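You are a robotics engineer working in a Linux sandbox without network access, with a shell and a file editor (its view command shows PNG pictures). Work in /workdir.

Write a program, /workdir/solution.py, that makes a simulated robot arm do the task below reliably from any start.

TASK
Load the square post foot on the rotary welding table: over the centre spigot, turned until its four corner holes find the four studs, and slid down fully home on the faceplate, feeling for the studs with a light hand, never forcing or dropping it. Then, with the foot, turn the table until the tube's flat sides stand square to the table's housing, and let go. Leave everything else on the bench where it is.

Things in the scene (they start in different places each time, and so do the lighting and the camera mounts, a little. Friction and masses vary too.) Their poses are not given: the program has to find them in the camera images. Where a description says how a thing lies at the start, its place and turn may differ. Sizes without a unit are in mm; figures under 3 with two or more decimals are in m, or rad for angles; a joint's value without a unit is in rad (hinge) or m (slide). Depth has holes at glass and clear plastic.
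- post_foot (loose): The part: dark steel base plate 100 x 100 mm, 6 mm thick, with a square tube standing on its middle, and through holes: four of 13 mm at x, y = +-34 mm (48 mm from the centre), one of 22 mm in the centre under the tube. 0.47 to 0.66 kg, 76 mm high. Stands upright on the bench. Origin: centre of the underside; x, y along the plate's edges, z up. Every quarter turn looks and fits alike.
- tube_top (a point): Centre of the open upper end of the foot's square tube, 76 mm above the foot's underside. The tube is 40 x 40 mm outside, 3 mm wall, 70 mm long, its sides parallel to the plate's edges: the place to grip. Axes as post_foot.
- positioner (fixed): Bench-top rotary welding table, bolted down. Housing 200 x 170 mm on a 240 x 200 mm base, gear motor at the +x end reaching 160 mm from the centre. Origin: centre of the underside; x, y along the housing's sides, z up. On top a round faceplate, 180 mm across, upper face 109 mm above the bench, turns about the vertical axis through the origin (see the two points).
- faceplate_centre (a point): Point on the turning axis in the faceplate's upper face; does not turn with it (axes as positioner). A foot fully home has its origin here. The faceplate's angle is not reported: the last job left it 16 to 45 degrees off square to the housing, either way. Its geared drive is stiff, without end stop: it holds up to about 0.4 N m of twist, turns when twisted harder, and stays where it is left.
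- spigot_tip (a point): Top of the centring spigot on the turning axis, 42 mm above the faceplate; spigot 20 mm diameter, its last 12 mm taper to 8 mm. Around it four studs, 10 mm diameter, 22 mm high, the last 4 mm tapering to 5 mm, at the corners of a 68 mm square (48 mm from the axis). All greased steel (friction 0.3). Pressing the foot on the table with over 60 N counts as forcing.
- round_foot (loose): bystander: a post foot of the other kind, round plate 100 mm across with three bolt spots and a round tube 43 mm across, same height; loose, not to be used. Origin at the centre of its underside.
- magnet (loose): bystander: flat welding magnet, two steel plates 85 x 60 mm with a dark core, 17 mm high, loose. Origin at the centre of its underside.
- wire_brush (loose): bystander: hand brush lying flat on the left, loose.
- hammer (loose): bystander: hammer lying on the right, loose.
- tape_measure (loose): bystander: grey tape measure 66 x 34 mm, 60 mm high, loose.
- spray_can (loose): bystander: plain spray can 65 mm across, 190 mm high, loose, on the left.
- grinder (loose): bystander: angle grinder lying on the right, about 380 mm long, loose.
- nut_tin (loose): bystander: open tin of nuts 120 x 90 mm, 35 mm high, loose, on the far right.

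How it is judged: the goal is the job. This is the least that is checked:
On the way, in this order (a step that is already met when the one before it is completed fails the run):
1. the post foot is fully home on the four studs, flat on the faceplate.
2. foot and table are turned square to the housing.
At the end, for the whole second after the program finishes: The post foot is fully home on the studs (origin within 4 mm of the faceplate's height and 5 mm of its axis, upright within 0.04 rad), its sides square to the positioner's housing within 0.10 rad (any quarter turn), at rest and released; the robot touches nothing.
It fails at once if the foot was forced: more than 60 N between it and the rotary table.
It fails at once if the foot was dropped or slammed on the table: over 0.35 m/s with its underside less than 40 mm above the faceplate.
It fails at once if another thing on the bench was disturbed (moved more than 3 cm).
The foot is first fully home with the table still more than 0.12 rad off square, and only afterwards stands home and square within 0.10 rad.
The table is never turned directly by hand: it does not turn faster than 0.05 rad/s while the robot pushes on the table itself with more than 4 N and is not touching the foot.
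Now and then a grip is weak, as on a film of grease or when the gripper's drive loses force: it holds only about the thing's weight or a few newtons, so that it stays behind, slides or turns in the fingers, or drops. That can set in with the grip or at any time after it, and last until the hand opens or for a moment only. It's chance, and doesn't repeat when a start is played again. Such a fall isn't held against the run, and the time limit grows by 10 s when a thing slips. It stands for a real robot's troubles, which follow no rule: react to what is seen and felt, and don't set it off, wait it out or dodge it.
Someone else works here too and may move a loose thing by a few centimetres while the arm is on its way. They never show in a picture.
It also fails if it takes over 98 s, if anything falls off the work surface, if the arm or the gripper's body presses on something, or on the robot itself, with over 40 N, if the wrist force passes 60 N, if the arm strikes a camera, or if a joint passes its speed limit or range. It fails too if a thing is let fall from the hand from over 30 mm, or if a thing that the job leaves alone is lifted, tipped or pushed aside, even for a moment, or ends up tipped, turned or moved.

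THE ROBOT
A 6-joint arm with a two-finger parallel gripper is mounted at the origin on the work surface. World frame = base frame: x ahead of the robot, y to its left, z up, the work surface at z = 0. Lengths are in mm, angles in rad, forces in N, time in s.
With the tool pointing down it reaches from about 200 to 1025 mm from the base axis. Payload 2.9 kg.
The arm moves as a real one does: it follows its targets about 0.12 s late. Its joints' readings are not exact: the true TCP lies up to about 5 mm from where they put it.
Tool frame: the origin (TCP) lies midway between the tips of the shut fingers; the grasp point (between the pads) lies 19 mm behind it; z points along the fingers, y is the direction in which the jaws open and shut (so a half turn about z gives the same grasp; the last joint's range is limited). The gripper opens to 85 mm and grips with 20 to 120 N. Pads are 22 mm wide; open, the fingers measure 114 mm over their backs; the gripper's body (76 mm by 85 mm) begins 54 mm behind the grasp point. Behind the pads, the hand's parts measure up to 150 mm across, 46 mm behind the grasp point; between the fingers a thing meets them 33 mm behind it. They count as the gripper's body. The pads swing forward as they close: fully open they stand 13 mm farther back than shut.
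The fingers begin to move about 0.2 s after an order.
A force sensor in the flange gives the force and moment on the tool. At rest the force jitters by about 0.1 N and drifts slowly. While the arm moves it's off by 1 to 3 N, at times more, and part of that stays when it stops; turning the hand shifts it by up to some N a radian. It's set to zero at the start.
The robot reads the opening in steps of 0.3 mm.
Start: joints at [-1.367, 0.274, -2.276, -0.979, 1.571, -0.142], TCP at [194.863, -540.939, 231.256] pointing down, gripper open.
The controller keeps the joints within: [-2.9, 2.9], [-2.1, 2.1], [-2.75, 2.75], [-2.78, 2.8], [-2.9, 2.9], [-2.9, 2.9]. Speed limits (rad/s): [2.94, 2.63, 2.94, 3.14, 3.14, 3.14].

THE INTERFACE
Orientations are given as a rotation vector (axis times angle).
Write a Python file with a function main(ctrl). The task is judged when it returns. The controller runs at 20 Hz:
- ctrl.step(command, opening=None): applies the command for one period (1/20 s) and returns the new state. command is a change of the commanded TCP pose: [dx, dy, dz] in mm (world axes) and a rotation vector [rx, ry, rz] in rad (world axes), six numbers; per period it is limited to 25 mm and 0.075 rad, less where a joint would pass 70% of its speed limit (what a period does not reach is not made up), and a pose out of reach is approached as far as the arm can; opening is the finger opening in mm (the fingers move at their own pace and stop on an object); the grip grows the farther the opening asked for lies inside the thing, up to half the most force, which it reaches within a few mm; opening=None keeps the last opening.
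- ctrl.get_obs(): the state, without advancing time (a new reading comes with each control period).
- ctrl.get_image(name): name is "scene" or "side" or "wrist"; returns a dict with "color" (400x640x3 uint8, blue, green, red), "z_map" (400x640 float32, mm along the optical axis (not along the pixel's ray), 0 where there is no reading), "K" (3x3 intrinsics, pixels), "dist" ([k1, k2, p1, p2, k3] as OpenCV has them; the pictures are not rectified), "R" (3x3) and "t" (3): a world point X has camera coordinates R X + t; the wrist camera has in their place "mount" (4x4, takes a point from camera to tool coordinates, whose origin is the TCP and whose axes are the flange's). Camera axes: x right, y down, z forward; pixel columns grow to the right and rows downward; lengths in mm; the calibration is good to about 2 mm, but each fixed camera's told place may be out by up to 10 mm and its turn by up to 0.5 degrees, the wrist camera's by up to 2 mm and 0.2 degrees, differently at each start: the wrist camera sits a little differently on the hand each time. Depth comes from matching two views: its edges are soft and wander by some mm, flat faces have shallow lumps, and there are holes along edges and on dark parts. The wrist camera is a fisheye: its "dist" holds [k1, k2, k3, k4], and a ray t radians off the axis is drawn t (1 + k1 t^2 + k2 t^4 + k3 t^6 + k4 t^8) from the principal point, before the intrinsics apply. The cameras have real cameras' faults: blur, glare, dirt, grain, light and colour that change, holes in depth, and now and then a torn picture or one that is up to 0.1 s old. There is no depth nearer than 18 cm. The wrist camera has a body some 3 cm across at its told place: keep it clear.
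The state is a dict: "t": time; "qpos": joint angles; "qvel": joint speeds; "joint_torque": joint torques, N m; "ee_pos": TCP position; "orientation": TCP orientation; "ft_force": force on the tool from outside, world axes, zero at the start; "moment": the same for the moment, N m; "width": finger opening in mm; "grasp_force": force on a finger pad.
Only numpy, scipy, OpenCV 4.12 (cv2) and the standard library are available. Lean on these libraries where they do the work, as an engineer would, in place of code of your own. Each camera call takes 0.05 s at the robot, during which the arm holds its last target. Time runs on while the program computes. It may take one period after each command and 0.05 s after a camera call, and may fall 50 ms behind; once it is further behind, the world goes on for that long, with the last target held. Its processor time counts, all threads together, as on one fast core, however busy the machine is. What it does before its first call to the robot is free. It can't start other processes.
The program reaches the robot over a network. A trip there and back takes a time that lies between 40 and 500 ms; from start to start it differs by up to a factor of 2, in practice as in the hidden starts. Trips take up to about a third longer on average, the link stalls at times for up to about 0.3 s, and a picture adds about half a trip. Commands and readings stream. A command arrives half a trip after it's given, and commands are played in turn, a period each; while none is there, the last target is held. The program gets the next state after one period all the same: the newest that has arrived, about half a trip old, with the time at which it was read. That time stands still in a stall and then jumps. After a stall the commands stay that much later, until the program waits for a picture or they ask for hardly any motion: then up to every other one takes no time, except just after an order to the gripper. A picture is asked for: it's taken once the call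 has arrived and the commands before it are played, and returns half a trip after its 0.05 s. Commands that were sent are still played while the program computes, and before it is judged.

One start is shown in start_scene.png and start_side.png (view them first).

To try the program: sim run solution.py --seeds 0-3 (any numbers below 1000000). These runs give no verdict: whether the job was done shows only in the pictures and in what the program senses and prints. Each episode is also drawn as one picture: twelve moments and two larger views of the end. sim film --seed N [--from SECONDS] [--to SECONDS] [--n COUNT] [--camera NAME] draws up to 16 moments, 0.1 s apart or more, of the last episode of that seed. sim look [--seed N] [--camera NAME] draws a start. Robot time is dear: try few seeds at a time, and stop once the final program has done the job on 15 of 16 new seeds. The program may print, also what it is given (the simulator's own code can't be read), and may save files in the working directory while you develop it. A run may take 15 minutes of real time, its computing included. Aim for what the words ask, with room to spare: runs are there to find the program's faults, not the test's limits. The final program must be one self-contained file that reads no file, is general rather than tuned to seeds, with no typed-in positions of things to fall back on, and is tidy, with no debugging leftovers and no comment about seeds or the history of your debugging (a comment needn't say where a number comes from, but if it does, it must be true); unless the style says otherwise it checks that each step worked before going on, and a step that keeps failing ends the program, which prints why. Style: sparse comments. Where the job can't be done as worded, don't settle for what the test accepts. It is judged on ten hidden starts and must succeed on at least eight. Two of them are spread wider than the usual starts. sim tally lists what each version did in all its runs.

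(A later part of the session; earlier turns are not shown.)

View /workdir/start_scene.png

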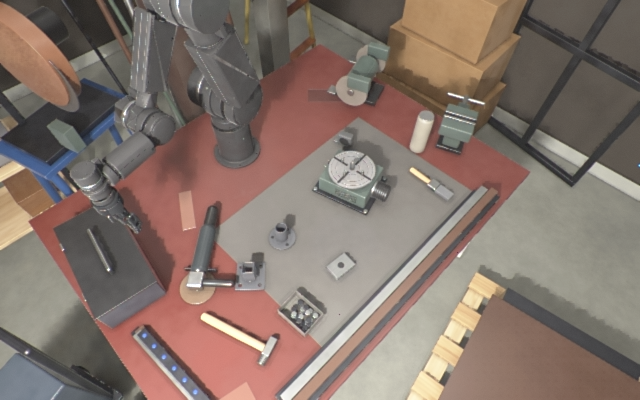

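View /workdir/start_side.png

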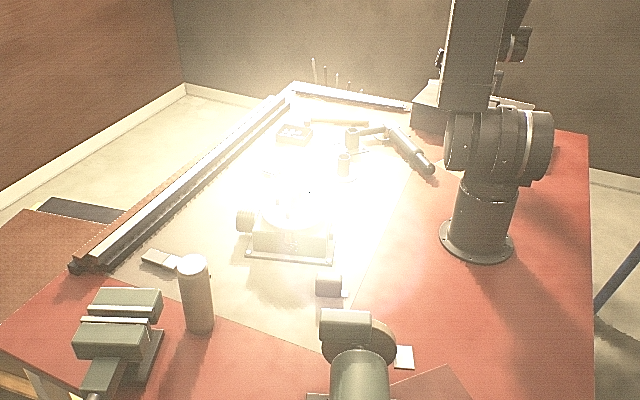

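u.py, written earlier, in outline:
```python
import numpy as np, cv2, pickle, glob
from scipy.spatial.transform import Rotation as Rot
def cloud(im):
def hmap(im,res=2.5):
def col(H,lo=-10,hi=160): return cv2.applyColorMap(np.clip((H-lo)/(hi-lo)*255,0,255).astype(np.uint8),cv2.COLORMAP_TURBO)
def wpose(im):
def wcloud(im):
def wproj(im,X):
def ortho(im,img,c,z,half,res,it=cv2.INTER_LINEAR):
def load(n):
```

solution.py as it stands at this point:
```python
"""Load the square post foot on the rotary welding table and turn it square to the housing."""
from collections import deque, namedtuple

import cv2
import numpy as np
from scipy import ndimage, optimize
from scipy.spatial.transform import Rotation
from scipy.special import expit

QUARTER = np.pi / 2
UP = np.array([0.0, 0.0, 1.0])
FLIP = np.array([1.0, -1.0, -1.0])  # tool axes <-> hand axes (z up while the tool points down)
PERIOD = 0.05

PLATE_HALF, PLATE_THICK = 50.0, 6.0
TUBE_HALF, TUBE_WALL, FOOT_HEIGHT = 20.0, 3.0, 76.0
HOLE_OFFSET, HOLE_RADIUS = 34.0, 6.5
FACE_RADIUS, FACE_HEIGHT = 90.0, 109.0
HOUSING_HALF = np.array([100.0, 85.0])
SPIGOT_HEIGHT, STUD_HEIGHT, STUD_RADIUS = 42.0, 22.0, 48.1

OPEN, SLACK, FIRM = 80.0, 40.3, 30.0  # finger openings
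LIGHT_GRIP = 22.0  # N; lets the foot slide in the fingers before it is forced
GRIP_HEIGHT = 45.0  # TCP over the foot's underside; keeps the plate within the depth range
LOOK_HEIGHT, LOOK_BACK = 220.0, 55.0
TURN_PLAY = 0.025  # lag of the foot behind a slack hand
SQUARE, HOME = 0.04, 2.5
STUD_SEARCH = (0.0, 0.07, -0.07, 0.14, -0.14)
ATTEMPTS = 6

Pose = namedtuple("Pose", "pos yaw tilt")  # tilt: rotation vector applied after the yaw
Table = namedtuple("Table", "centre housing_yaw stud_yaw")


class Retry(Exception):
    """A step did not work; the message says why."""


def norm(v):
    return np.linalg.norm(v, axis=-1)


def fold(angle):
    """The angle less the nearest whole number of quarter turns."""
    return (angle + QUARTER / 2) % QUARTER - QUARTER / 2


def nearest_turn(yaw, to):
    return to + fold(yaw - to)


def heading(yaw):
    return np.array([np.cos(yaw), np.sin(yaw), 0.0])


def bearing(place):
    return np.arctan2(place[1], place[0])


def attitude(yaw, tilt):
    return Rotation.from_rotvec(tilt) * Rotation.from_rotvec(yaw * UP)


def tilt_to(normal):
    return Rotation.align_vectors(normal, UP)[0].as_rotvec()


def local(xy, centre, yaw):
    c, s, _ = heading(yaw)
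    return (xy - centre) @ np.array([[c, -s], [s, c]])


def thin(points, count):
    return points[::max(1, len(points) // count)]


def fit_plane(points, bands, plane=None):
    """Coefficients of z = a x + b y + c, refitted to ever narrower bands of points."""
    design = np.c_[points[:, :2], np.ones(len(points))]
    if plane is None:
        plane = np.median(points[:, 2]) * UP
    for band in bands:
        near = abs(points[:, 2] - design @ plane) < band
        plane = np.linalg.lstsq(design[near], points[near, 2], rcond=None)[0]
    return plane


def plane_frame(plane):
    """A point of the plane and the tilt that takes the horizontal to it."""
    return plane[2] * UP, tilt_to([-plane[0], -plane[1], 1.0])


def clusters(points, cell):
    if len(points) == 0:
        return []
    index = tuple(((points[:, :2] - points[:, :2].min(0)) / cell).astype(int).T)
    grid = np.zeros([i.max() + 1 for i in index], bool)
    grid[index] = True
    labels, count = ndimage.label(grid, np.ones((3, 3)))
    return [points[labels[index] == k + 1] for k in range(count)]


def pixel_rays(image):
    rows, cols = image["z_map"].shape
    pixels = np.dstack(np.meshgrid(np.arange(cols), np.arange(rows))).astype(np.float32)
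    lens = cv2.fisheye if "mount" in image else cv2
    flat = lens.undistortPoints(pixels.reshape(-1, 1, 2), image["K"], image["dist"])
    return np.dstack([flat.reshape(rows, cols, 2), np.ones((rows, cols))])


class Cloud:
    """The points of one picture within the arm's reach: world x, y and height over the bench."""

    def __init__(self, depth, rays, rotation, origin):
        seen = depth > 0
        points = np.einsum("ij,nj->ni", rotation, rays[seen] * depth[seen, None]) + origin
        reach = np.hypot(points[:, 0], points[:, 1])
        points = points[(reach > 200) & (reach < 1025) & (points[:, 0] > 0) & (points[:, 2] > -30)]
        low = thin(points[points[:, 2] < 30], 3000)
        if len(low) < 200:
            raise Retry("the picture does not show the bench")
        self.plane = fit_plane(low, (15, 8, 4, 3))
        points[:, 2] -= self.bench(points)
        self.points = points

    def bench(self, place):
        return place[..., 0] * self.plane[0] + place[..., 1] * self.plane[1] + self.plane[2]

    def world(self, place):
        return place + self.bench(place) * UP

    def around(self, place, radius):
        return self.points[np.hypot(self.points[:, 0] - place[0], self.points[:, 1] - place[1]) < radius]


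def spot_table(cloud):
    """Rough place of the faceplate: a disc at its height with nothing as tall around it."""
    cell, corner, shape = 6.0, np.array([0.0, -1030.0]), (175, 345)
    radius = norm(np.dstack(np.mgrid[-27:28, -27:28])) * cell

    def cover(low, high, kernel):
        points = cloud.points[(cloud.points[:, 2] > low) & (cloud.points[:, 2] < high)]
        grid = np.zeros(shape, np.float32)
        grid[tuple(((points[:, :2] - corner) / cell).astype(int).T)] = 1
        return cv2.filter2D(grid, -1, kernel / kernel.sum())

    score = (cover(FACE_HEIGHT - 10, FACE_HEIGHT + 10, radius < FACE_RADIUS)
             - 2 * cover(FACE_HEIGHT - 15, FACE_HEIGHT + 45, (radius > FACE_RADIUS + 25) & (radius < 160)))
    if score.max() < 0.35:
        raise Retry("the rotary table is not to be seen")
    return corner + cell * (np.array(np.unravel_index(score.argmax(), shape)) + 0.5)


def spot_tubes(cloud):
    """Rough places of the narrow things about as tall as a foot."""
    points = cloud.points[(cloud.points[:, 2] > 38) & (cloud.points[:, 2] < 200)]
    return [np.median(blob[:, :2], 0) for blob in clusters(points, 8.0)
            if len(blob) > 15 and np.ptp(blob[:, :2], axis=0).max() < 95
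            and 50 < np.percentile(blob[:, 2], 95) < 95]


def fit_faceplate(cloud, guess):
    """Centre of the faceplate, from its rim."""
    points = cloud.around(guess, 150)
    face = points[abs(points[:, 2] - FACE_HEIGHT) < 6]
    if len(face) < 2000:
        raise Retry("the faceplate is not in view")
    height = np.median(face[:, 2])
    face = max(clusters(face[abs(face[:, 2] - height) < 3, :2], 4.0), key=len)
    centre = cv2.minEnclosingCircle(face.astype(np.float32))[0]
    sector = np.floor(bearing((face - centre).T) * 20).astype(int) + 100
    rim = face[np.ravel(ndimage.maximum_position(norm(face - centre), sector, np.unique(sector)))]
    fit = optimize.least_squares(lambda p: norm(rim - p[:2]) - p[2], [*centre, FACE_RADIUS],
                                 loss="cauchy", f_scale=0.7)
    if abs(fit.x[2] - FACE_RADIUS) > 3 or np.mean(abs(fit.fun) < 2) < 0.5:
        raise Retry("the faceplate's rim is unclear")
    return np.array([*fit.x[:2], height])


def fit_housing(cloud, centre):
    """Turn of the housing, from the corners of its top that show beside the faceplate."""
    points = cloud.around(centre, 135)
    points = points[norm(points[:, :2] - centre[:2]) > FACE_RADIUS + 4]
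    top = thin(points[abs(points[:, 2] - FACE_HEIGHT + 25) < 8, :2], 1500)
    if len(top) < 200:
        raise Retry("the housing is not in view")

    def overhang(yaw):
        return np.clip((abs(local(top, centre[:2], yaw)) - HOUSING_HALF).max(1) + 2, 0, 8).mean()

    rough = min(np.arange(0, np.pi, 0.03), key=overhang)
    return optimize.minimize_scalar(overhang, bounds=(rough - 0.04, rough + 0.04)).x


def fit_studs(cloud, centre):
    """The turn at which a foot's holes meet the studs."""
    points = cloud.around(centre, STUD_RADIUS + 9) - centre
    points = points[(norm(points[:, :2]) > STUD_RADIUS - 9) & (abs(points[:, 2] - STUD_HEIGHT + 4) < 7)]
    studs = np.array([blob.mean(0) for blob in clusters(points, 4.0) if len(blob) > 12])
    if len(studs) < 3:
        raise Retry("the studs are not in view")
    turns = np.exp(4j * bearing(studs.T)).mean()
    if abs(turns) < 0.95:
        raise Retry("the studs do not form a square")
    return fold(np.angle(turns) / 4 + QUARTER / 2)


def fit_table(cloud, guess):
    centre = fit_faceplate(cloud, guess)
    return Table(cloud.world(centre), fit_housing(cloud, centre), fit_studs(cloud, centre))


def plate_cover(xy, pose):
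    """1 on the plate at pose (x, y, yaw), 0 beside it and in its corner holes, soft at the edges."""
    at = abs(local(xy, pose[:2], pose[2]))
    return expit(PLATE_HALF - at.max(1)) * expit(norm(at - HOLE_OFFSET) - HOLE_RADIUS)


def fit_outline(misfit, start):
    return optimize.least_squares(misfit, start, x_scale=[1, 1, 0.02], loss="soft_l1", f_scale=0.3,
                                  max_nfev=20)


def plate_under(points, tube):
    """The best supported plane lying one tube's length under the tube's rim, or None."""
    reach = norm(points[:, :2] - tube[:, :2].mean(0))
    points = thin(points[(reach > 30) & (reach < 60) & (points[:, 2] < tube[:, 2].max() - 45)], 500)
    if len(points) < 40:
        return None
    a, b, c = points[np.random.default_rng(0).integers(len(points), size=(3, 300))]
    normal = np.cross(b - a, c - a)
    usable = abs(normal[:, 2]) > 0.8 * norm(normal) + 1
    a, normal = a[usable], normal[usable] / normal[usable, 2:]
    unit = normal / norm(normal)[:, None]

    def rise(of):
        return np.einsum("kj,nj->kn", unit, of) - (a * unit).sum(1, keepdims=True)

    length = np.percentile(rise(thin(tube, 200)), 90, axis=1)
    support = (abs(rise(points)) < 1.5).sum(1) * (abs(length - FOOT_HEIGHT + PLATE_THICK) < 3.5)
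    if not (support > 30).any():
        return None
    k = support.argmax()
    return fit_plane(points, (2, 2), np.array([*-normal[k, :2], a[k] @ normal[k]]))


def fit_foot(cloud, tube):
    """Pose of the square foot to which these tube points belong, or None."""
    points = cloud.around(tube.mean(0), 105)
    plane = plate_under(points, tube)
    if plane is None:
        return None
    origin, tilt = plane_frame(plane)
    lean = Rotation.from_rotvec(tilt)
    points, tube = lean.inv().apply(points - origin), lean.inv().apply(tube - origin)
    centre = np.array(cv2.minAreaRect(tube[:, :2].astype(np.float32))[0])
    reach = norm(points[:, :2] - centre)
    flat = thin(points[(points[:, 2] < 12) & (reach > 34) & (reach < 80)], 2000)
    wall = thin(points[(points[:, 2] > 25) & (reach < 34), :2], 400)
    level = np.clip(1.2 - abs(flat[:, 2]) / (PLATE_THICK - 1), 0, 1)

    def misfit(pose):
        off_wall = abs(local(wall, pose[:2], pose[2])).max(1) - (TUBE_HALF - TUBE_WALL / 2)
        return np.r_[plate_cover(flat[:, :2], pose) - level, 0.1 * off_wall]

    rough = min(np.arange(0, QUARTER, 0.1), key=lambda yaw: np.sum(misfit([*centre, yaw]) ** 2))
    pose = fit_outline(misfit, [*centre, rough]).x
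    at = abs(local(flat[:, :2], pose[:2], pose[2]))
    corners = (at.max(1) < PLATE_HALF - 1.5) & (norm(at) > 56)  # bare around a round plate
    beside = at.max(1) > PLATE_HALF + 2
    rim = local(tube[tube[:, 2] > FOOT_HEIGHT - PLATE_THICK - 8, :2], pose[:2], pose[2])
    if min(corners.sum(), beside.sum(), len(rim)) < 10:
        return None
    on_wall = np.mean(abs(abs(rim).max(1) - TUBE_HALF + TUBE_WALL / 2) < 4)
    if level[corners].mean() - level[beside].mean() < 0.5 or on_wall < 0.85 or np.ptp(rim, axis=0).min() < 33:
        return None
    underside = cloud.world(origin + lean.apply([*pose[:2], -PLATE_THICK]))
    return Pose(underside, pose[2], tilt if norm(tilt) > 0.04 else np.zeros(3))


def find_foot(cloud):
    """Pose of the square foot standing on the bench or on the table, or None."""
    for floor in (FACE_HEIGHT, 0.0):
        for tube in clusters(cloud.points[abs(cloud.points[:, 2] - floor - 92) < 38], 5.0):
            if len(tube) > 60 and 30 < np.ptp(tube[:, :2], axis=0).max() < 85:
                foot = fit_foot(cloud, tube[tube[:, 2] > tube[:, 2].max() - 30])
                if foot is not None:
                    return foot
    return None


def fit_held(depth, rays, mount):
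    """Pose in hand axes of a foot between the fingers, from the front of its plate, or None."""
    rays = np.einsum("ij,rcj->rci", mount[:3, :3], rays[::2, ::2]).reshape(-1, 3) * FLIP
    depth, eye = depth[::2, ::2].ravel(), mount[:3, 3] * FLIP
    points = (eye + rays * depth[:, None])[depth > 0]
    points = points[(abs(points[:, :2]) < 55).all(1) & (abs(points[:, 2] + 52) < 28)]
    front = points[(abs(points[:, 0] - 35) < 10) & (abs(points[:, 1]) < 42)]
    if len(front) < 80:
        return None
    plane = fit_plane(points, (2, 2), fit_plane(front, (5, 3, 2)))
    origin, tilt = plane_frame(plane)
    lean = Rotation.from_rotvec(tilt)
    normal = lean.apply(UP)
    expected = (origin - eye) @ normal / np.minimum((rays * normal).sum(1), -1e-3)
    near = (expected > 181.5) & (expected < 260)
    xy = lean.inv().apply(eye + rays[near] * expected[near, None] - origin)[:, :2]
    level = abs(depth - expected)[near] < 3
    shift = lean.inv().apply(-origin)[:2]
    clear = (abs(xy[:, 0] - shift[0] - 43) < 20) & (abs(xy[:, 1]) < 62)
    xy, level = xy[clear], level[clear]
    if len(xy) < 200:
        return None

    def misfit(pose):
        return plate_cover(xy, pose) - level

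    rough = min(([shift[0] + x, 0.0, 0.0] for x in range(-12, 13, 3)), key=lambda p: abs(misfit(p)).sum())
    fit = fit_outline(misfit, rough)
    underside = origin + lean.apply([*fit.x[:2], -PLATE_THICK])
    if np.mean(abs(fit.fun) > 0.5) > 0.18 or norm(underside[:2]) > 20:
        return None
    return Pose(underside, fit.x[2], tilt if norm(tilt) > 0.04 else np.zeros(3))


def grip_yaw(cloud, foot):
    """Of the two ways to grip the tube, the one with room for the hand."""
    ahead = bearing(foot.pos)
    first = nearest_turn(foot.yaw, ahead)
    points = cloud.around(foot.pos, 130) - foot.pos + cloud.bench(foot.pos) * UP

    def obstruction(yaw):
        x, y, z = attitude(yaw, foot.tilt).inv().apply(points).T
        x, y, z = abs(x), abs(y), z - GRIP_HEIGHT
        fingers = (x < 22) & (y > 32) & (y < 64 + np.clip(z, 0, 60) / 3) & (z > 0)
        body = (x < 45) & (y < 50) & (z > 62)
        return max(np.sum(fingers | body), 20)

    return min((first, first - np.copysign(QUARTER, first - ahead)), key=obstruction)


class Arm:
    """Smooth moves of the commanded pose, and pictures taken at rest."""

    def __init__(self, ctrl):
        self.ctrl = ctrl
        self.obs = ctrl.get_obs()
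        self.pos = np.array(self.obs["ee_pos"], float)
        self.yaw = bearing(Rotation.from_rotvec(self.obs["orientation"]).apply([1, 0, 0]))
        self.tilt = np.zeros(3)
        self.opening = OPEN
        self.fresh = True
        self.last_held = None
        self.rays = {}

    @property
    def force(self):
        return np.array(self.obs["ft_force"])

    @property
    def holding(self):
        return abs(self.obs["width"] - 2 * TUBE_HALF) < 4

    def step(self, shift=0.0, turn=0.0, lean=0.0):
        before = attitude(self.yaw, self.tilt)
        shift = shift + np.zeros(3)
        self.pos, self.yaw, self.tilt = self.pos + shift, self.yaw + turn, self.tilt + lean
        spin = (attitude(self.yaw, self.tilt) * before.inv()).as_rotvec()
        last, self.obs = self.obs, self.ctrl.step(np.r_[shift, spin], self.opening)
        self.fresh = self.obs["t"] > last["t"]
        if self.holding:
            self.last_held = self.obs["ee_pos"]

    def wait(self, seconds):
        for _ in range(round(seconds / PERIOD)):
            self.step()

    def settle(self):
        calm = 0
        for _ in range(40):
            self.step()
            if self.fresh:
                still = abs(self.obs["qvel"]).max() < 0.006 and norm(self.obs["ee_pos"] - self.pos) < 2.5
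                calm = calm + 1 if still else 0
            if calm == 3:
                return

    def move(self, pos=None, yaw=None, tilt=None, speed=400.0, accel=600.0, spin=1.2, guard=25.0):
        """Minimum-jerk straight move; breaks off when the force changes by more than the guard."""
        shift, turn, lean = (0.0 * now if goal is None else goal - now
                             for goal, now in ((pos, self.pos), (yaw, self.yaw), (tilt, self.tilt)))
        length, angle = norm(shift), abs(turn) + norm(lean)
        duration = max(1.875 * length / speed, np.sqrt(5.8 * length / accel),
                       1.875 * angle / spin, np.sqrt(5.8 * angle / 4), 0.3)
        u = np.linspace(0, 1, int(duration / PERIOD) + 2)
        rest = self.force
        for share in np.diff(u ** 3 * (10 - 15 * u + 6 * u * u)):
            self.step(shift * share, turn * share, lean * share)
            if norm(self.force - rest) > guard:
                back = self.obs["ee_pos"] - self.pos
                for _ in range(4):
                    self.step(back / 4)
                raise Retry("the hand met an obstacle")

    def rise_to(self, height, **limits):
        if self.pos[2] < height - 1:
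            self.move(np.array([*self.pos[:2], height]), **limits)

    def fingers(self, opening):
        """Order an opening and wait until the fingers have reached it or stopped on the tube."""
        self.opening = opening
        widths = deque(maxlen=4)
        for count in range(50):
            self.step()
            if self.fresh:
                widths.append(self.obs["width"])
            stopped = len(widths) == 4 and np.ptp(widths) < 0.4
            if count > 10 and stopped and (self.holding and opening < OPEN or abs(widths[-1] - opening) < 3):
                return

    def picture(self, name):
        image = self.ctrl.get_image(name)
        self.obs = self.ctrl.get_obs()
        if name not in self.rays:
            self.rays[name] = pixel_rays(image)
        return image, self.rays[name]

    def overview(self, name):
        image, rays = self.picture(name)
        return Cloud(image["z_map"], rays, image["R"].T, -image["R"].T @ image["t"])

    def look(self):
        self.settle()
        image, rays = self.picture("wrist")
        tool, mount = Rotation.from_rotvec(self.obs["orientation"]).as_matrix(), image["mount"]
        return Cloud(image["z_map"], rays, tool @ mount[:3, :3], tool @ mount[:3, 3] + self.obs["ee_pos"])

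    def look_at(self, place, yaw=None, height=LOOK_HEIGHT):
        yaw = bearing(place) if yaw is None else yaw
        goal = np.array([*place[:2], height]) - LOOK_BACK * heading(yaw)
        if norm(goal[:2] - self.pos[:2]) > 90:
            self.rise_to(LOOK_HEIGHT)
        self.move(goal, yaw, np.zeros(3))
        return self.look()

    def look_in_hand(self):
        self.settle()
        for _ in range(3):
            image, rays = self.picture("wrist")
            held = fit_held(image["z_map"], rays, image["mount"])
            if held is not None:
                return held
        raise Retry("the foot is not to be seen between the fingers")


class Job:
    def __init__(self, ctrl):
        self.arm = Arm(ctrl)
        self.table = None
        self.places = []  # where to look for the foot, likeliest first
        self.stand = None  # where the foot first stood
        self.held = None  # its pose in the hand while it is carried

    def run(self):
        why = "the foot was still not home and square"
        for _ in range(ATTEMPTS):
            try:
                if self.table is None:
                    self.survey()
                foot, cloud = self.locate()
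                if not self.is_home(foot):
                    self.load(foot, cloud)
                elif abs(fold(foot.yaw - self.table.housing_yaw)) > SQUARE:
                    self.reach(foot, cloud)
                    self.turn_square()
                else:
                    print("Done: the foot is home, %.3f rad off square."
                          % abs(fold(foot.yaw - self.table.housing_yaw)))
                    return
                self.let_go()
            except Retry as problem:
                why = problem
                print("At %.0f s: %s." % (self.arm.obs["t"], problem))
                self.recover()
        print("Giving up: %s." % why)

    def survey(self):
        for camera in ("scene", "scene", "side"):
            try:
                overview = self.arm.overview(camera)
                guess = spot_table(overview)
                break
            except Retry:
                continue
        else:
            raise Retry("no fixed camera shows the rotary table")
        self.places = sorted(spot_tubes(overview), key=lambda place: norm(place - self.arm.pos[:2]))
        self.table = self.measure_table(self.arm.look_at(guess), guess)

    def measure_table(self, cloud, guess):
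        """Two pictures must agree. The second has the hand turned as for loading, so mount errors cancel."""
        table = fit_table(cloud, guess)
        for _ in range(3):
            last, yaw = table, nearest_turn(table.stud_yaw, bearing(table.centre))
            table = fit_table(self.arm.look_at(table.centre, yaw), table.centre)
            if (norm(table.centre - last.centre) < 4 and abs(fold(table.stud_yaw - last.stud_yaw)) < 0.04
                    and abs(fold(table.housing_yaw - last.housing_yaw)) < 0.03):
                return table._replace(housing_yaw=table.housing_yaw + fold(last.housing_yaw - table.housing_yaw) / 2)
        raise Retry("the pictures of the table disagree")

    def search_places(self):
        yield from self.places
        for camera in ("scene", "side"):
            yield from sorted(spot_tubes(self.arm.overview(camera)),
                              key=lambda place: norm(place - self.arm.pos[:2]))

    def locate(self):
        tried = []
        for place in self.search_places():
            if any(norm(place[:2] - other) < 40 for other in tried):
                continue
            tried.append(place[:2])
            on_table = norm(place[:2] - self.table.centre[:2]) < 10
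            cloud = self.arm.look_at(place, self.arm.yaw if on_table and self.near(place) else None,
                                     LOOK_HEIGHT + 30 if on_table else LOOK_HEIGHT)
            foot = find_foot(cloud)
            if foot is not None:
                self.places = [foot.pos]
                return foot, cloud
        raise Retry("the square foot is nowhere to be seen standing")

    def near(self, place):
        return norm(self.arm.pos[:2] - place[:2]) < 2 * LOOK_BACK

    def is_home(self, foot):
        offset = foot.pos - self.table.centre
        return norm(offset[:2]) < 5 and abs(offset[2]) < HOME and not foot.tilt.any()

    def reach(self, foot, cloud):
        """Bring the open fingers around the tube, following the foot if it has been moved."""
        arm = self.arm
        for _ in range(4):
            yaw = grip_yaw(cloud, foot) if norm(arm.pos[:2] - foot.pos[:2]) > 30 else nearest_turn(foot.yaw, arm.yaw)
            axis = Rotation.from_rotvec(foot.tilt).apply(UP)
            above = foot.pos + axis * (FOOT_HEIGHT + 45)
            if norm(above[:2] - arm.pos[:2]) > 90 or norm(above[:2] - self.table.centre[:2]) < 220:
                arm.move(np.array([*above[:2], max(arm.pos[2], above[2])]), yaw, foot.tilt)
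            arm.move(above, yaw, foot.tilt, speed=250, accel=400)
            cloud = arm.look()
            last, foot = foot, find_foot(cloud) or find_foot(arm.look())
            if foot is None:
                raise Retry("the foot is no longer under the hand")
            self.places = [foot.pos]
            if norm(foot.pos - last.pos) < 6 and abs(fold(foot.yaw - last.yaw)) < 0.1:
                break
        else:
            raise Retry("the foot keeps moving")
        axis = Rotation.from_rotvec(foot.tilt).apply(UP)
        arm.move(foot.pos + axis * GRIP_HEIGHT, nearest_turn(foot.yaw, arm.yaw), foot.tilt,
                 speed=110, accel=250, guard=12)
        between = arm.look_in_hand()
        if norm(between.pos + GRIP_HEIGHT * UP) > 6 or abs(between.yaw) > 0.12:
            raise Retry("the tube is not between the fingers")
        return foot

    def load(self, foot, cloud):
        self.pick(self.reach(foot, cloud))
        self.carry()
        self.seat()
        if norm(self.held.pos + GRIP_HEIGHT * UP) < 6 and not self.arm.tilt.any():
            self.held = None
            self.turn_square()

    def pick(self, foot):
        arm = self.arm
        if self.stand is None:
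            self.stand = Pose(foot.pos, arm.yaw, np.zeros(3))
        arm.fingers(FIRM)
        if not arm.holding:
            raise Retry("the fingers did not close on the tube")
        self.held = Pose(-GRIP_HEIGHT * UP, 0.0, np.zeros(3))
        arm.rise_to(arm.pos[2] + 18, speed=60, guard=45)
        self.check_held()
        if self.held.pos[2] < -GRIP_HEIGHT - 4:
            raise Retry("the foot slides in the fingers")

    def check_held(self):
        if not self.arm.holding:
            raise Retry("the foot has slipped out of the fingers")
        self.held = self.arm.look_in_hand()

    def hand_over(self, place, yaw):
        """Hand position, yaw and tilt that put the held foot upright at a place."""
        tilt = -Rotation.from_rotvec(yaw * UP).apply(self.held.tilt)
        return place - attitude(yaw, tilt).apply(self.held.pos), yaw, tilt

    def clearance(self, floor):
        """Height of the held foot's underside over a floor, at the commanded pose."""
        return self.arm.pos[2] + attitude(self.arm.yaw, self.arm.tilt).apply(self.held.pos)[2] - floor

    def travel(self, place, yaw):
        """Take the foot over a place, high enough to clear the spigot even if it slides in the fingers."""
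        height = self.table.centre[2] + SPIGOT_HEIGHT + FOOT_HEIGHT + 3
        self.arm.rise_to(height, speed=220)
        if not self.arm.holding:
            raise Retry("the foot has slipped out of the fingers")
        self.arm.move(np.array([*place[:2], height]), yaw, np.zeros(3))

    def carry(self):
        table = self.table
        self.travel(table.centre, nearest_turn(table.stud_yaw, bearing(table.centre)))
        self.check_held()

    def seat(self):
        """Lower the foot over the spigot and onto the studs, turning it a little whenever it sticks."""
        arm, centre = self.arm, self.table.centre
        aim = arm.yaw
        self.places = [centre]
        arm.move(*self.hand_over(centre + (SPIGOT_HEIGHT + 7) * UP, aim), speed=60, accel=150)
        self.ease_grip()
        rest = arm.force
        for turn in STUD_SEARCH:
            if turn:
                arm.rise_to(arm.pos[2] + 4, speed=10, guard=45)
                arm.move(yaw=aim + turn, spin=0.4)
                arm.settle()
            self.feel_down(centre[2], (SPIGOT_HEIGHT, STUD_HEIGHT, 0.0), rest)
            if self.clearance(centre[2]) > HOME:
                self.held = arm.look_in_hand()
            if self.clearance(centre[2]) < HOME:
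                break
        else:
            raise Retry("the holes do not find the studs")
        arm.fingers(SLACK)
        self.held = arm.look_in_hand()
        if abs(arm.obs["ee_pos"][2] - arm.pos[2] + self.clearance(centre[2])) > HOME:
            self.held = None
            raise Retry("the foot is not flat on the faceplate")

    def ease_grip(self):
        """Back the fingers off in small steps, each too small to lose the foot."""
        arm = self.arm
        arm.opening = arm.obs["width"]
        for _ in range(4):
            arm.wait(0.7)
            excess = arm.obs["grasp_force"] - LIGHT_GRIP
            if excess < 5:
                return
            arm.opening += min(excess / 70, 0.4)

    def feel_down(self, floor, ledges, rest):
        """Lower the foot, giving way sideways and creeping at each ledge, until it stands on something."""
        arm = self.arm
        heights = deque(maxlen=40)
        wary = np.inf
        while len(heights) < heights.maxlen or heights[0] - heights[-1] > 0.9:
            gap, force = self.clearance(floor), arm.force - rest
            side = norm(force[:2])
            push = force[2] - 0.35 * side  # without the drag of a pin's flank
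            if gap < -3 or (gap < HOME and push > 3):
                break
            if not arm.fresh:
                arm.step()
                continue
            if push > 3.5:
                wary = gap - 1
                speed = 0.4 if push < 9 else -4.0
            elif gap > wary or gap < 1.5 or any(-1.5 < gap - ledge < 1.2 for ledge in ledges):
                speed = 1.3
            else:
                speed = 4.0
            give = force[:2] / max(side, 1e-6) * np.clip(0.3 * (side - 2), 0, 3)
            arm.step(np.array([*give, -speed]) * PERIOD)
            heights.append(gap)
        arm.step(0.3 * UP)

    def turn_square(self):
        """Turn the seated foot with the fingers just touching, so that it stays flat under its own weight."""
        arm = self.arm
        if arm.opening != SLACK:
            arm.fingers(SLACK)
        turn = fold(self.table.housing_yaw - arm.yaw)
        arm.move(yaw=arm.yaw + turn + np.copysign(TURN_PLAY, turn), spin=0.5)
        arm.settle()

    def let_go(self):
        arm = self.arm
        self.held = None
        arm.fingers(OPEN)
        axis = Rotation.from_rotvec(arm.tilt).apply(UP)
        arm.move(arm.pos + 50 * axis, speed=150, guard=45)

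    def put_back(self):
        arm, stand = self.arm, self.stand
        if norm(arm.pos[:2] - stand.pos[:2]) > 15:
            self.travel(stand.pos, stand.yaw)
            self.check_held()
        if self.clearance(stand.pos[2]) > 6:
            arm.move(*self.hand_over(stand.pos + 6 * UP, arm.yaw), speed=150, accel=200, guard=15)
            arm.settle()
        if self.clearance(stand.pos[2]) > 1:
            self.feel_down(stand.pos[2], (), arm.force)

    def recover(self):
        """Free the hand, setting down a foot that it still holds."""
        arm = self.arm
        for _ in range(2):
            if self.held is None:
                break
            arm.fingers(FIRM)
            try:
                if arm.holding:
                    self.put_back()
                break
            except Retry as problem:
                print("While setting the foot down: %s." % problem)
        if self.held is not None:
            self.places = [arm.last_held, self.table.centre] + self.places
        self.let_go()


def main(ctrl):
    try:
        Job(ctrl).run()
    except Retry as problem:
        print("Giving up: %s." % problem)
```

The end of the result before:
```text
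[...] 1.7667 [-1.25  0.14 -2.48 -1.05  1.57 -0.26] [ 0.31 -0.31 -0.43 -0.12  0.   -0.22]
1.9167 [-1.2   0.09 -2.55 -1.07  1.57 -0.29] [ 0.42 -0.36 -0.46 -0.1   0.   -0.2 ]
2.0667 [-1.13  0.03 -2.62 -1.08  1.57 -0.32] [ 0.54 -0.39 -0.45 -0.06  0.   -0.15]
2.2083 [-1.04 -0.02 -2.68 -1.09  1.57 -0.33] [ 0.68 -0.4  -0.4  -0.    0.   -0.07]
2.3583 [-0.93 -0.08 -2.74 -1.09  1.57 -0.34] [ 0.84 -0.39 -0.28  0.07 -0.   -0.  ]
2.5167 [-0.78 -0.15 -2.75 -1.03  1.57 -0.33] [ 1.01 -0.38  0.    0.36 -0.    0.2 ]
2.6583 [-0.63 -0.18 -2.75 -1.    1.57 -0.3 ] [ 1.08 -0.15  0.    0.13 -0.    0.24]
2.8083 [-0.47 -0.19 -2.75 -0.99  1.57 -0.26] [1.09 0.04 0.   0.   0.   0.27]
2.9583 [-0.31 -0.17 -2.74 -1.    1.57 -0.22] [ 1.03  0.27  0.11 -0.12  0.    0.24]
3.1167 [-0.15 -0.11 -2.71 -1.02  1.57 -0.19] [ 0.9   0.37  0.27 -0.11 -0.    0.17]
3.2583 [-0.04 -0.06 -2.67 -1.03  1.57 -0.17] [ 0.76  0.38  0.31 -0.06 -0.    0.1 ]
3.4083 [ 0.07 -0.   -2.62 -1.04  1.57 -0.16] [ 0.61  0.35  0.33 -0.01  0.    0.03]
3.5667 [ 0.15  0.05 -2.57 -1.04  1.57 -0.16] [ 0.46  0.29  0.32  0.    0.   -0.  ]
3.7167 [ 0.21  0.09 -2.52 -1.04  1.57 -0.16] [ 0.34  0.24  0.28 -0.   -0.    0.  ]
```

```bash
cd /workdir; python3 -c "
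from u import *
from scipy.optimize import least_squares
Q=[];P=[]
for f in glob.glob('d/run*'):
    for l in load(f)[0][::5]: Q.append(l[3]['qpos']);P.append(l[3]['ee_pos'])
Q=np.array(Q);P=np.array(P)
r=P[:,0]*np.cos(Q[:,0])+P[:,1]*np.sin(Q[:,0]); s=-P[:,0]*np.sin(Q[:,0])+P[:,1]*np.cos(Q[:,0]); print(s.mean(),s.std())
a=Q[:,1];b=a-Q[:,2];c=b+Q[:,3]; print(c.mean(),c.std())
def A(a,b,c): return np.c_[np.ones_like(a),np.sin(a),np.cos(a),np.sin(b),np.cos(b),c-np.pi/2]
cr=np.linalg.lstsq(A(a,b,c),r,rcond=None)[0]; cz=np.linalg.lstsq(A(a,b,c),P[:,2],rcond=None)[0]
print(cr,cz,np.std(A(a,b,c)@cr-r),np.std(A(a,b,c)@cz-P[:,2]))
for q3 in (-2.75,-2.70):
  a=np.arange(-.5,1.,.1); M=A(a,a-q3,a*0+np.pi/2); print(np.c_[a,M@cr,M@cz,np.pi/2-a+q3].T)
"
```

```text
81.26221114513443 0.47994537388253056
1.5770828270455408 0.007794279244796062
[ 240.69  458.03   -0.03  366.69    0.   -228.88] [  94.59    0.01  458.07   -0.    366.67 -238.69] 0.008310886749161386 0.007899739818897997
[[ -0.5   -0.4   -0.3   -0.2   -0.1   -0.     0.1    0.2    0.3    0.4    0.5    0.6    0.7    0.8    0.9 ]
 [306.38 323.18 339.16 354.16 368.02 380.61 391.8  401.48 409.55 415.94 420.58 423.42 424.43 423.61 420.96]
 [266.25 258.83 249.78 239.17 227.12 213.75 199.18 183.57 167.07 149.85 132.07 113.92  95.58  77.23  59.05]
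 [ -0.68  -0.78  -0.88  -0.98  -1.08  -1.18  -1.28  -1.38  -1.48  -1.58  -1.68  -1.78  -1.88  -1.98  -2.08]]
[[ -0.5   -0.4   -0.3   -0.2   -0.1   -0.     0.1    0.2    0.3    0.4    0.5    0.6    0.7    0.8    0.9 ]
 [317.53 335.73 352.98 369.11 383.96 397.37 409.22 419.38 427.76 434.27 438.85 441.44 442.03 440.61 437.19]
 [280.79 272.19 261.82 249.77 236.18 221.16 204.89 187.51 169.2  150.15 130.55 110.58  90.45  70.37  50.53]
 [ -0.63  -0.73  -0.83  -0.93  -1.03  -1.13  -1.23  -1.33  -1.43  -1.53  -1.63  -1.73  -1.83  -1.93  -2.03]]
```

```bash
cd /workdir; cat > t5.py <<'E'
from dbg import *
from u import load,wpose,glob,pickle,col,show
import sys
log,pics=load(int(sys.argv[1])); rays=pixel_rays(pics[1]); r=[]
for p in pics:
    if p['name']!='wrist' or not float(sys.argv[2])<p['obs']['t']<float(sys.argv[3]): continue
    T=wpose(p); a=find_foot(Cloud(p['z_map'],rays,T[:3,:3],T[:3,3])); b=fit_held(p['z_map'],rays,p['mount'])
    print('%.1f'%p['obs']['t'],p['obs']['ee_pos'],a and (a.pos,round(fold(a.yaw),3),a.tilt),b and (b.pos,round(b.yaw,3),b.tilt))
    r+=[np.hstack([p['color'],col(p['z_map'],170,400)])]
cv2.imwrite('a.png',np.vstack(r[:4]))
E
python3 t5.py 2496 45 60 | sed 's/np.float64//g;s/array//g'
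```

View /workdir/a.png

```text
    [591.99 115.01 114.51] [-0.  0.  0.] 0.98 0.05 1.00 [41.12 41.08]
46.9 [574.53  62.08 251.19] (([591.98, 115.01, 108.6 ]), (-0.364), ([0., 0., 0.])) None
    [592.07 113.96 114.52] [ 0. -0.  0.] 0.97 0.05 0.99 [41.01 44.46]
50.8 [591.96 114.7  228.74] (([592.07, 113.96, 108.7 ]), (-0.359), ([0., 0., 0.])) None
    [ 585.92 -290.06    5.29] [0.01 0.   0.  ] 0.21 0.19 0.67 [59.78 41.48]
52.8 [592.09 114.7  154.44] None (([ -0.11,  -0.86, -45.88]), (-0.003), ([0., 0., 0.]))
    [591.33 113.97 114.62] [0. 0. 0.] 0.99 0.05 1.00 [40.83 41.05]
57.8 [539.67 128.56 251.67] (([591.32, 113.97, 108.83]), (-0.315), ([0., 0., 0.])) None
```

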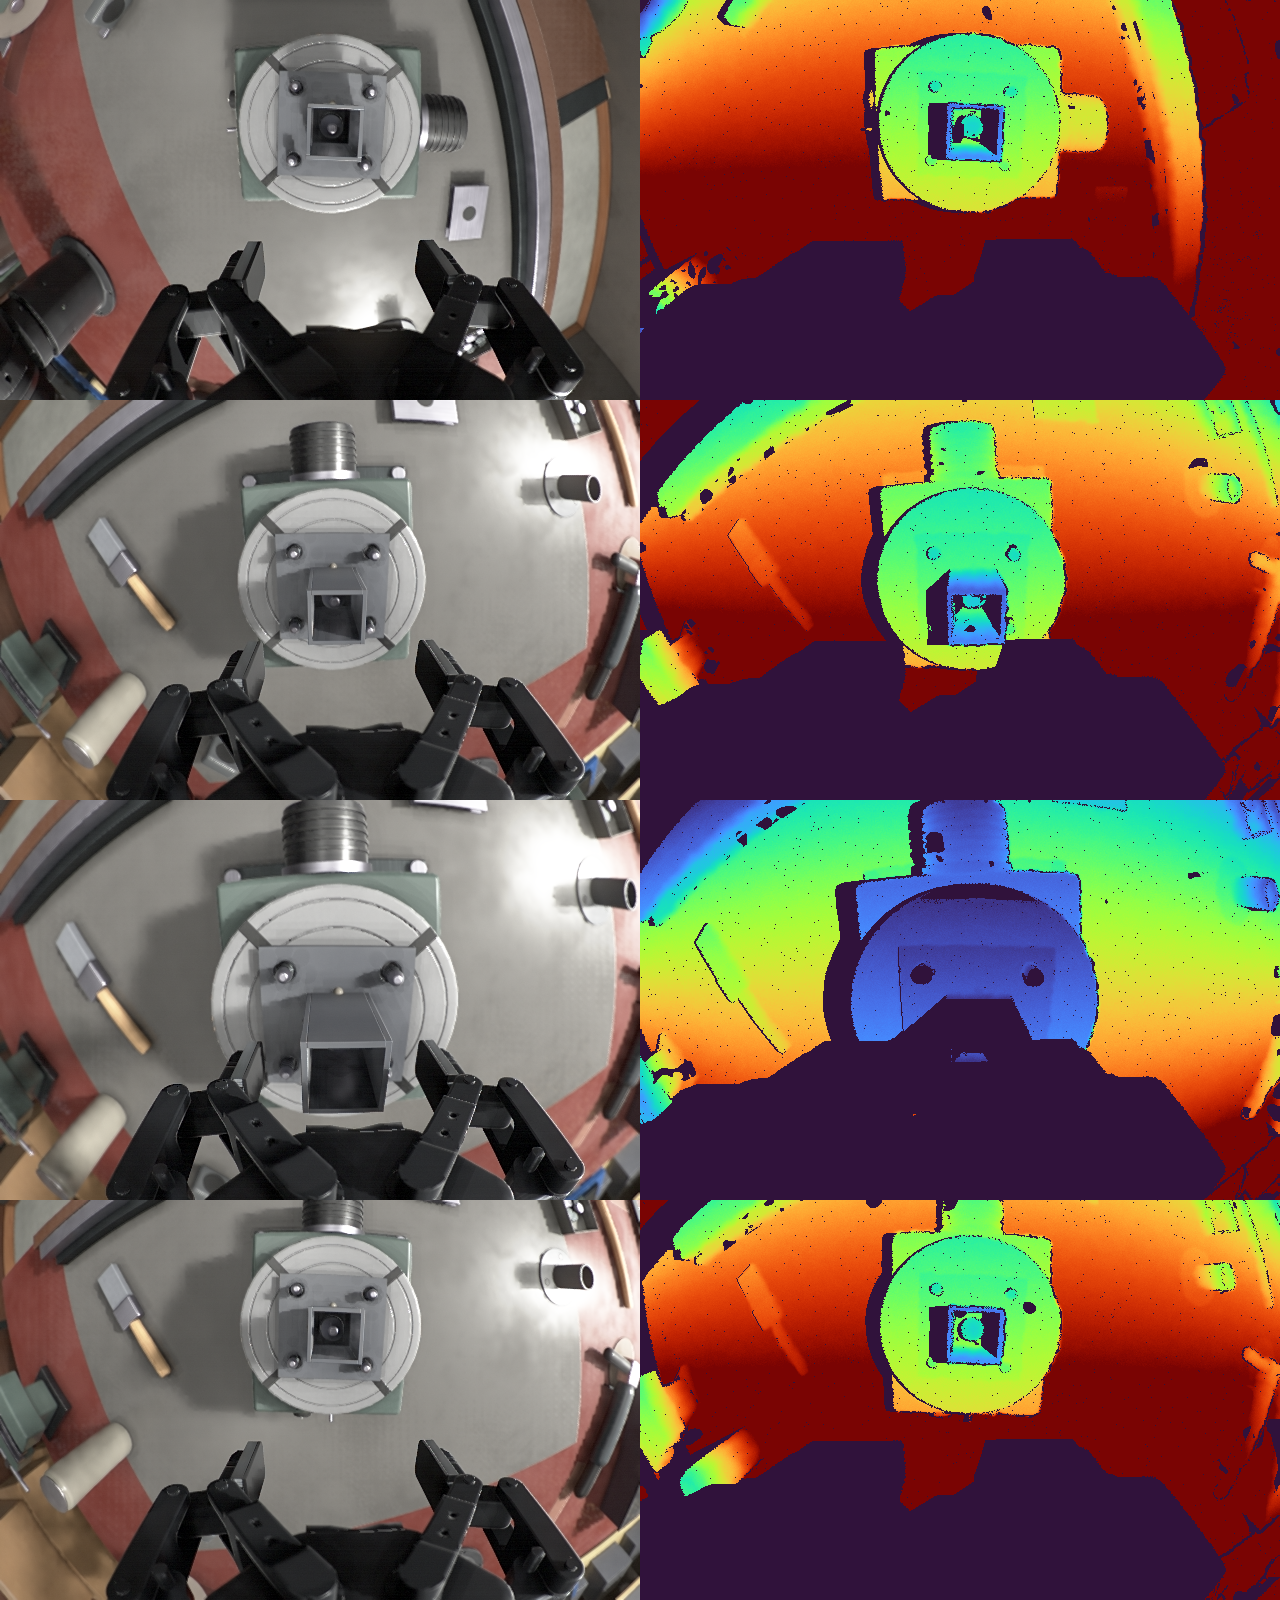

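```bash
cd /workdir; python3 - <<'E'
s=open('solution.py').read()
def rep(a,b):
    global s
    assert s.count(a)==1,(s.count(a),a)
    s=s.replace(a,b)
def between(a,b,new):
    global s
    i=s.index(a); j=s.index(b,i); s=s[:i]+new+s[j:]
rep("OPEN, SLACK, FIRM","""SHOULDER_HEIGHT, SHOULDER_SIDE, WRIST_LINK, TOOL_LENGTH = 323.5, 81.0, 240.0, 229.0
FOLDED_ARM = 191.0  # least distance from shoulder to wrist, a little short of the elbow's limit

OPEN, SLACK, FIRM""")
rep("LOOK_HEIGHT, LOOK_BACK = 220.0, 55.0","LOOK_HEIGHT, LOOK_BACK = 225.0, 55.0")
between("def grip_yaw(","class Arm:",'''def reachable(pos, tilt):
    """False where the elbow would have to fold past its limit."""
    radius = np.sqrt(max(norm(pos[:2]) ** 2 - SHOULDER_SIDE ** 2, 1.0))
    outward = heading(bearing(pos) - np.arctan2(SHOULDER_SIDE, radius))
    axis = Rotation.from_rotvec(tilt).apply(UP)
    shaft = np.array([axis @ outward, axis[2]])
    link = np.array([-shaft[1], shaft[0]]) / norm(shaft)
    wrist = np.array([radius, pos[2] - SHOULDER_HEIGHT]) + TOOL_LENGTH * shaft + WRIST_LINK * link
    return wrist[0] > 0 and norm(wrist) > FOLDED_ARM


def grip_poses(foot, yaw):
    """Hand poses over the tube and around it, or None. Near the base the hand pitches about the jaw axis."""
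    lean = Rotation.from_rotvec(foot.tilt)
    axis, ahead = lean.apply(UP), lean.apply(heading(yaw))
    for pitch in (0.0, 0.08, 0.14, 0.2, 0.26, 0.32):
        tilt = (lean * Rotation.from_rotvec(pitch * heading(yaw + QUARTER))).as_rotvec()
        around = foot.pos + (GRIP_HEIGHT + 30 * pitch) * axis + min(50 * pitch, 8) * ahead
        over = around + FOOT_HEIGHT * axis
        if all(reachable(pos, tilt) for pos in np.linspace(around, over, 4)):
            return Pose(over, yaw, tilt), Pose(around, yaw, tilt)
    return None


def grip_yaw(cloud, foot):
    """Of the two ways to grip the tube, the one with room for the hand."""
    ahead = bearing(foot.pos)
    first = nearest_turn(foot.yaw, ahead)
    points = cloud.around(foot.pos, 130) + cloud.bench(foot.pos) * UP

    def obstruction(yaw):
        poses = grip_poses(foot, yaw)
        if poses is None:
            return np.inf
        x, y, z = attitude(yaw, poses[1].tilt).inv().apply(points - poses[1].pos).T
        x, y = abs(x), abs(y)
        fingers = (x < 22) & (y > 32) & (y < 64 + np.clip(z, 0, 60) / 3) & (z > 0)
        body = (x < 45) & (y < 50) & (z > 62)
        return max(np.sum(fingers | body), 20)

    return min((first, first - np.copysign(QUARTER, first - ahead)), key=obstruction)


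def give_way(force):
    """One period's shift along an outside force."""
    size = max(norm(force), 1e-6)
    return force / size * np.clip(0.2 * (size - 2.5), 0, 2.5) * PERIOD


''')
between("    def settle(","    def rise_to(",'''    def settle(self):
        calm = 0
        for _ in range(35):
            self.step()
            if self.fresh:
                calm = calm + 1 if abs(self.obs["qvel"]).max() < 0.006 else 0
            if calm >= 3 and norm(self.obs["ee_pos"] - self.pos) < 3:
                return
        if calm >= 10:  # the controller cut a move short: carry on from where the arm is
            hand = Rotation.from_rotvec(self.obs["orientation"]) * Rotation.from_rotvec([np.pi, 0, 0])
            self.pos, self.tilt = np.array(self.obs["ee_pos"]), tilt_to(hand.apply(UP))
            self.yaw += (attitude(self.yaw, self.tilt).inv() * hand).as_rotvec()[2]

    def move(self, pos=None, yaw=None, tilt=None, speed=400.0, accel=600.0, spin=1.2, guard=25.0, soft=False):
        """Minimum-jerk move on an arc about the base; backs off when the force changes by more than the guard."""
        start, goal = self.pos, self.pos if pos is None else pos
        turn = 0.0 if yaw is None else yaw - self.yaw
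        lean = np.zeros(3) if tilt is None else tilt - self.tilt
        length, angle = norm(goal - start), abs(turn) + norm(lean)
        duration = max(1.875 * length / speed, np.sqrt(5.8 * length / accel),
                       1.875 * angle / spin, np.sqrt(5.8 * angle / 4), 0.3)
        u = np.linspace(0, 1, int(duration / PERIOD) + 2)
        u = u ** 3 * (10 - 15 * u + 6 * u * u)
        radius, sweep, height = (np.interp(u, (0, 1), ends) for ends in
                                 zip(*((norm(p[:2]), bearing(p), p[2]) for p in (start, goal))))
        path = np.c_[radius * np.cos(sweep), radius * np.sin(sweep), height]
        rest = self.force
        for shift, share in zip(np.diff(path, axis=0), np.diff(u)):
            self.step(shift + soft * give_way(self.force - rest), turn * share, lean * share)
            if norm(self.force - rest) > guard:
                back = self.obs["ee_pos"] - self.pos
                steps = int(norm(back) / 8) + 1
                for _ in range(steps):
                    self.step(back / steps)
                raise Retry("the hand met an obstacle")

''')
rep("""        if norm(goal[:2] - self.pos[:2]) > 90:
""","""        while not reachable(goal - 15 * heading(bearing(goal)), np.zeros(3)):
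            goal += 5 * heading(bearing(goal))
        if norm(goal[:2] - self.pos[:2]) > 90 or self.tilt.any():
""")
between("    def reach(","    def check_held(",'''    def reach(self, foot, cloud):
        """Bring the open fingers around the tube, following the foot if it has been moved.

        Returns the foot's pose on its support and its pose in the hand."""
        arm = self.arm
        yaw = grip_yaw(cloud, foot)
        for _ in range(4):
            over, _ = self.grip_poses(foot, yaw)
            if norm(over.pos[:2] - arm.pos[:2]) > 90 or over.tilt.any() or norm(over.pos - self.table.centre) < 250:
                arm.move(np.array([*over.pos[:2], max(arm.pos[2], over.pos[2])]), over.yaw, over.tilt)
            arm.move(*over, speed=250, accel=400)
            last, foot = foot, find_foot(arm.look()) or find_foot(arm.look())
            if foot is None:
                raise Retry("the foot is no longer under the hand")
            self.places = [foot.pos]
            if norm(foot.pos - last.pos) < 6 and abs(fold(foot.yaw - last.yaw)) < 0.1:
                break
        else:
            raise Retry("the foot keeps moving")
        _, around = self.grip_poses(foot, yaw)
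        arm.move(*around, speed=110, accel=250, guard=12)
        expected = attitude(arm.yaw, arm.tilt).inv().apply(foot.pos - arm.pos)
        between = arm.look_in_hand()
        if norm(between.pos - expected) > 6 or abs(between.yaw) > 0.12:
            raise Retry("the tube is not between the fingers")
        return foot, between

    @staticmethod
    def grip_poses(foot, yaw):
        poses = grip_poses(foot, nearest_turn(foot.yaw, yaw))
        if poses is None:
            raise Retry("the foot stands too near the robot's base")
        return poses

    def load(self, foot, cloud):
        self.pick(*self.reach(foot, cloud))
        table = self.table
        self.travel(table.centre, nearest_turn(table.stud_yaw, bearing(table.centre)))
        self.seat()
        centred = norm(self.held.pos + GRIP_HEIGHT * UP) < 6 and norm(self.arm.tilt) < 0.02
        self.held = None
        if centred:  # otherwise the next round takes a fresh grip for the turn
            self.turn_square()

    def pick(self, foot, between):
        arm = self.arm
        if self.stand is None:
            self.stand = Pose(foot.pos, arm.yaw, np.zeros(3))
        arm.fingers(FIRM)
        if not arm.holding:
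            raise Retry("the fingers did not close on the tube")
        self.held = between
        arm.rise_to(arm.pos[2] + 16, speed=50, guard=45)
        self.check_held()
        if self.held.pos[2] < between.pos[2] - 4:
            raise Retry("the foot slides in the fingers")

''')
between("    def travel(","    def seat(",'''    def travel(self, place, yaw):
        """Take the foot over a place, high enough to clear the spigot even if it slides in the fingers."""
        goal, yaw, tilt = self.hand_over(place, yaw)
        goal[2] = self.table.centre[2] + SPIGOT_HEIGHT + FOOT_HEIGHT + 3
        self.arm.rise_to(goal[2], speed=220)
        if self.arm.holding:
            self.arm.move(goal, yaw, tilt)
        self.check_held()

''')
rep("""                arm.rise_to(arm.pos[2] + 4, speed=10, guard=45)
                arm.move(yaw=aim + turn, spin=0.4)
""","""                arm.rise_to(arm.pos[2] + 4, speed=10, guard=45)
                arm.move(*self.hand_over(self.underside(), aim + turn), spin=0.4, guard=45, soft=True)
""")
between("    def clearance(","    def travel(",'''    def underside(self):
        """Where the held foot's origin is at the commanded pose."""
        return self.arm.pos + attitude(self.arm.yaw, self.arm.tilt).apply(self.held.pos)

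    def clearance(self, floor):
        return self.underside()[2] - floor

''')
rep("""            give = force[:2] / max(side, 1e-6) * np.clip(0.3 * (side - 2), 0, 3)
            arm.step(np.array([*give, -speed]) * PERIOD)
""","""            arm.step(np.array([*give_way(force[:2]), -speed * PERIOD]))
""")
rep("turn), spin=0.5)","turn), spin=0.35, guard=40, soft=True)")
rep("""            self.travel(stand.pos, stand.yaw)
            self.check_held()
""","""            self.travel(stand.pos, stand.yaw)
""")
open('solution.py','w').write(s)
E
python3 -c "
from solution import *
for z in (45,95,150,225): print(z,[r for r in range(300,500) if reachable(np.array([r,0,z]),np.zeros(3))][0])
for r in (440,430,410,390,370,350):
  print(r,[(lambda p: p and round(norm(p[1].tilt),2))(grip_poses(Pose(np.array([r,0,0.]),y,np.zeros(3)),y)) for y in (-.78,0,.78)])
"
cat solution.py hook.py > dev.py; sim run dev.py --seeds 4-7
```

```text
45 433
95 439
150 431
225 389
440 [np.float64(0.0), np.float64(0.0), np.float64(0.0)]
430 [np.float64(0.08), np.float64(0.08), np.float64(0.08)]
410 [np.float64(0.14), np.float64(0.14), np.float64(0.2)]
390 [np.float64(0.26), np.float64(0.2), np.float64(0.32)]
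370 [np.float64(0.32), np.float64(0.26), None]
350 [None, np.float64(0.32), None]
seed 4: ran (53.11 s, 0.42 s of it while the program computed)
  peaks (forces smoothed over 0.04 s; joint_speed as a share of its limit): {'wrist_N': 24.31, 'joint_speed': 0.3}
  printed:
    d/run_2496.pkl
    Done: the foot is home, 0.033 rad off square.
seed 5: ran (57.42 s, 0.4 s of it while the program computed)
  peaks (forces smoothed over 0.04 s; joint_speed as a share of its limit): {'wrist_N': 19.12, 'joint_speed': 0.39}
  printed:
    d/run_1966.pkl
    Done: the foot is home, 0.011 rad off square.
seed 6: ran (49.08 s, 0.39 s of it while the program computed)
  peaks (forces smoothed over 0.04 s; joint_speed as a share of its limit): {'wrist_N': 18.51, 'joint_speed': 0.4}
  printed:
    d/run_2467.pkl
    Done: the foot is home, 0.028 rad off square.
seed 7: ran (53.71 s, 0.38 s of it while the program computed)
  peaks (forces smoothed over 0.04 s; joint_speed as a share of its limit): {'wrist_N': 23.17, 'joint_speed': 0.3}
  printed:
    d/run_8287.pkl
    Done: the foot is home, 0.032 rad off square.
seed 4 drawn, picture: /workdir/pics/film_22_4.png
seed 5 drawn, picture: /workdir/pics/film_22_5.png
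seed 6 drawn, picture: /workdir/pics/film_22_6.png
seed 7 drawn, picture: /workdir/pics/film_22_7.png
4 run
```

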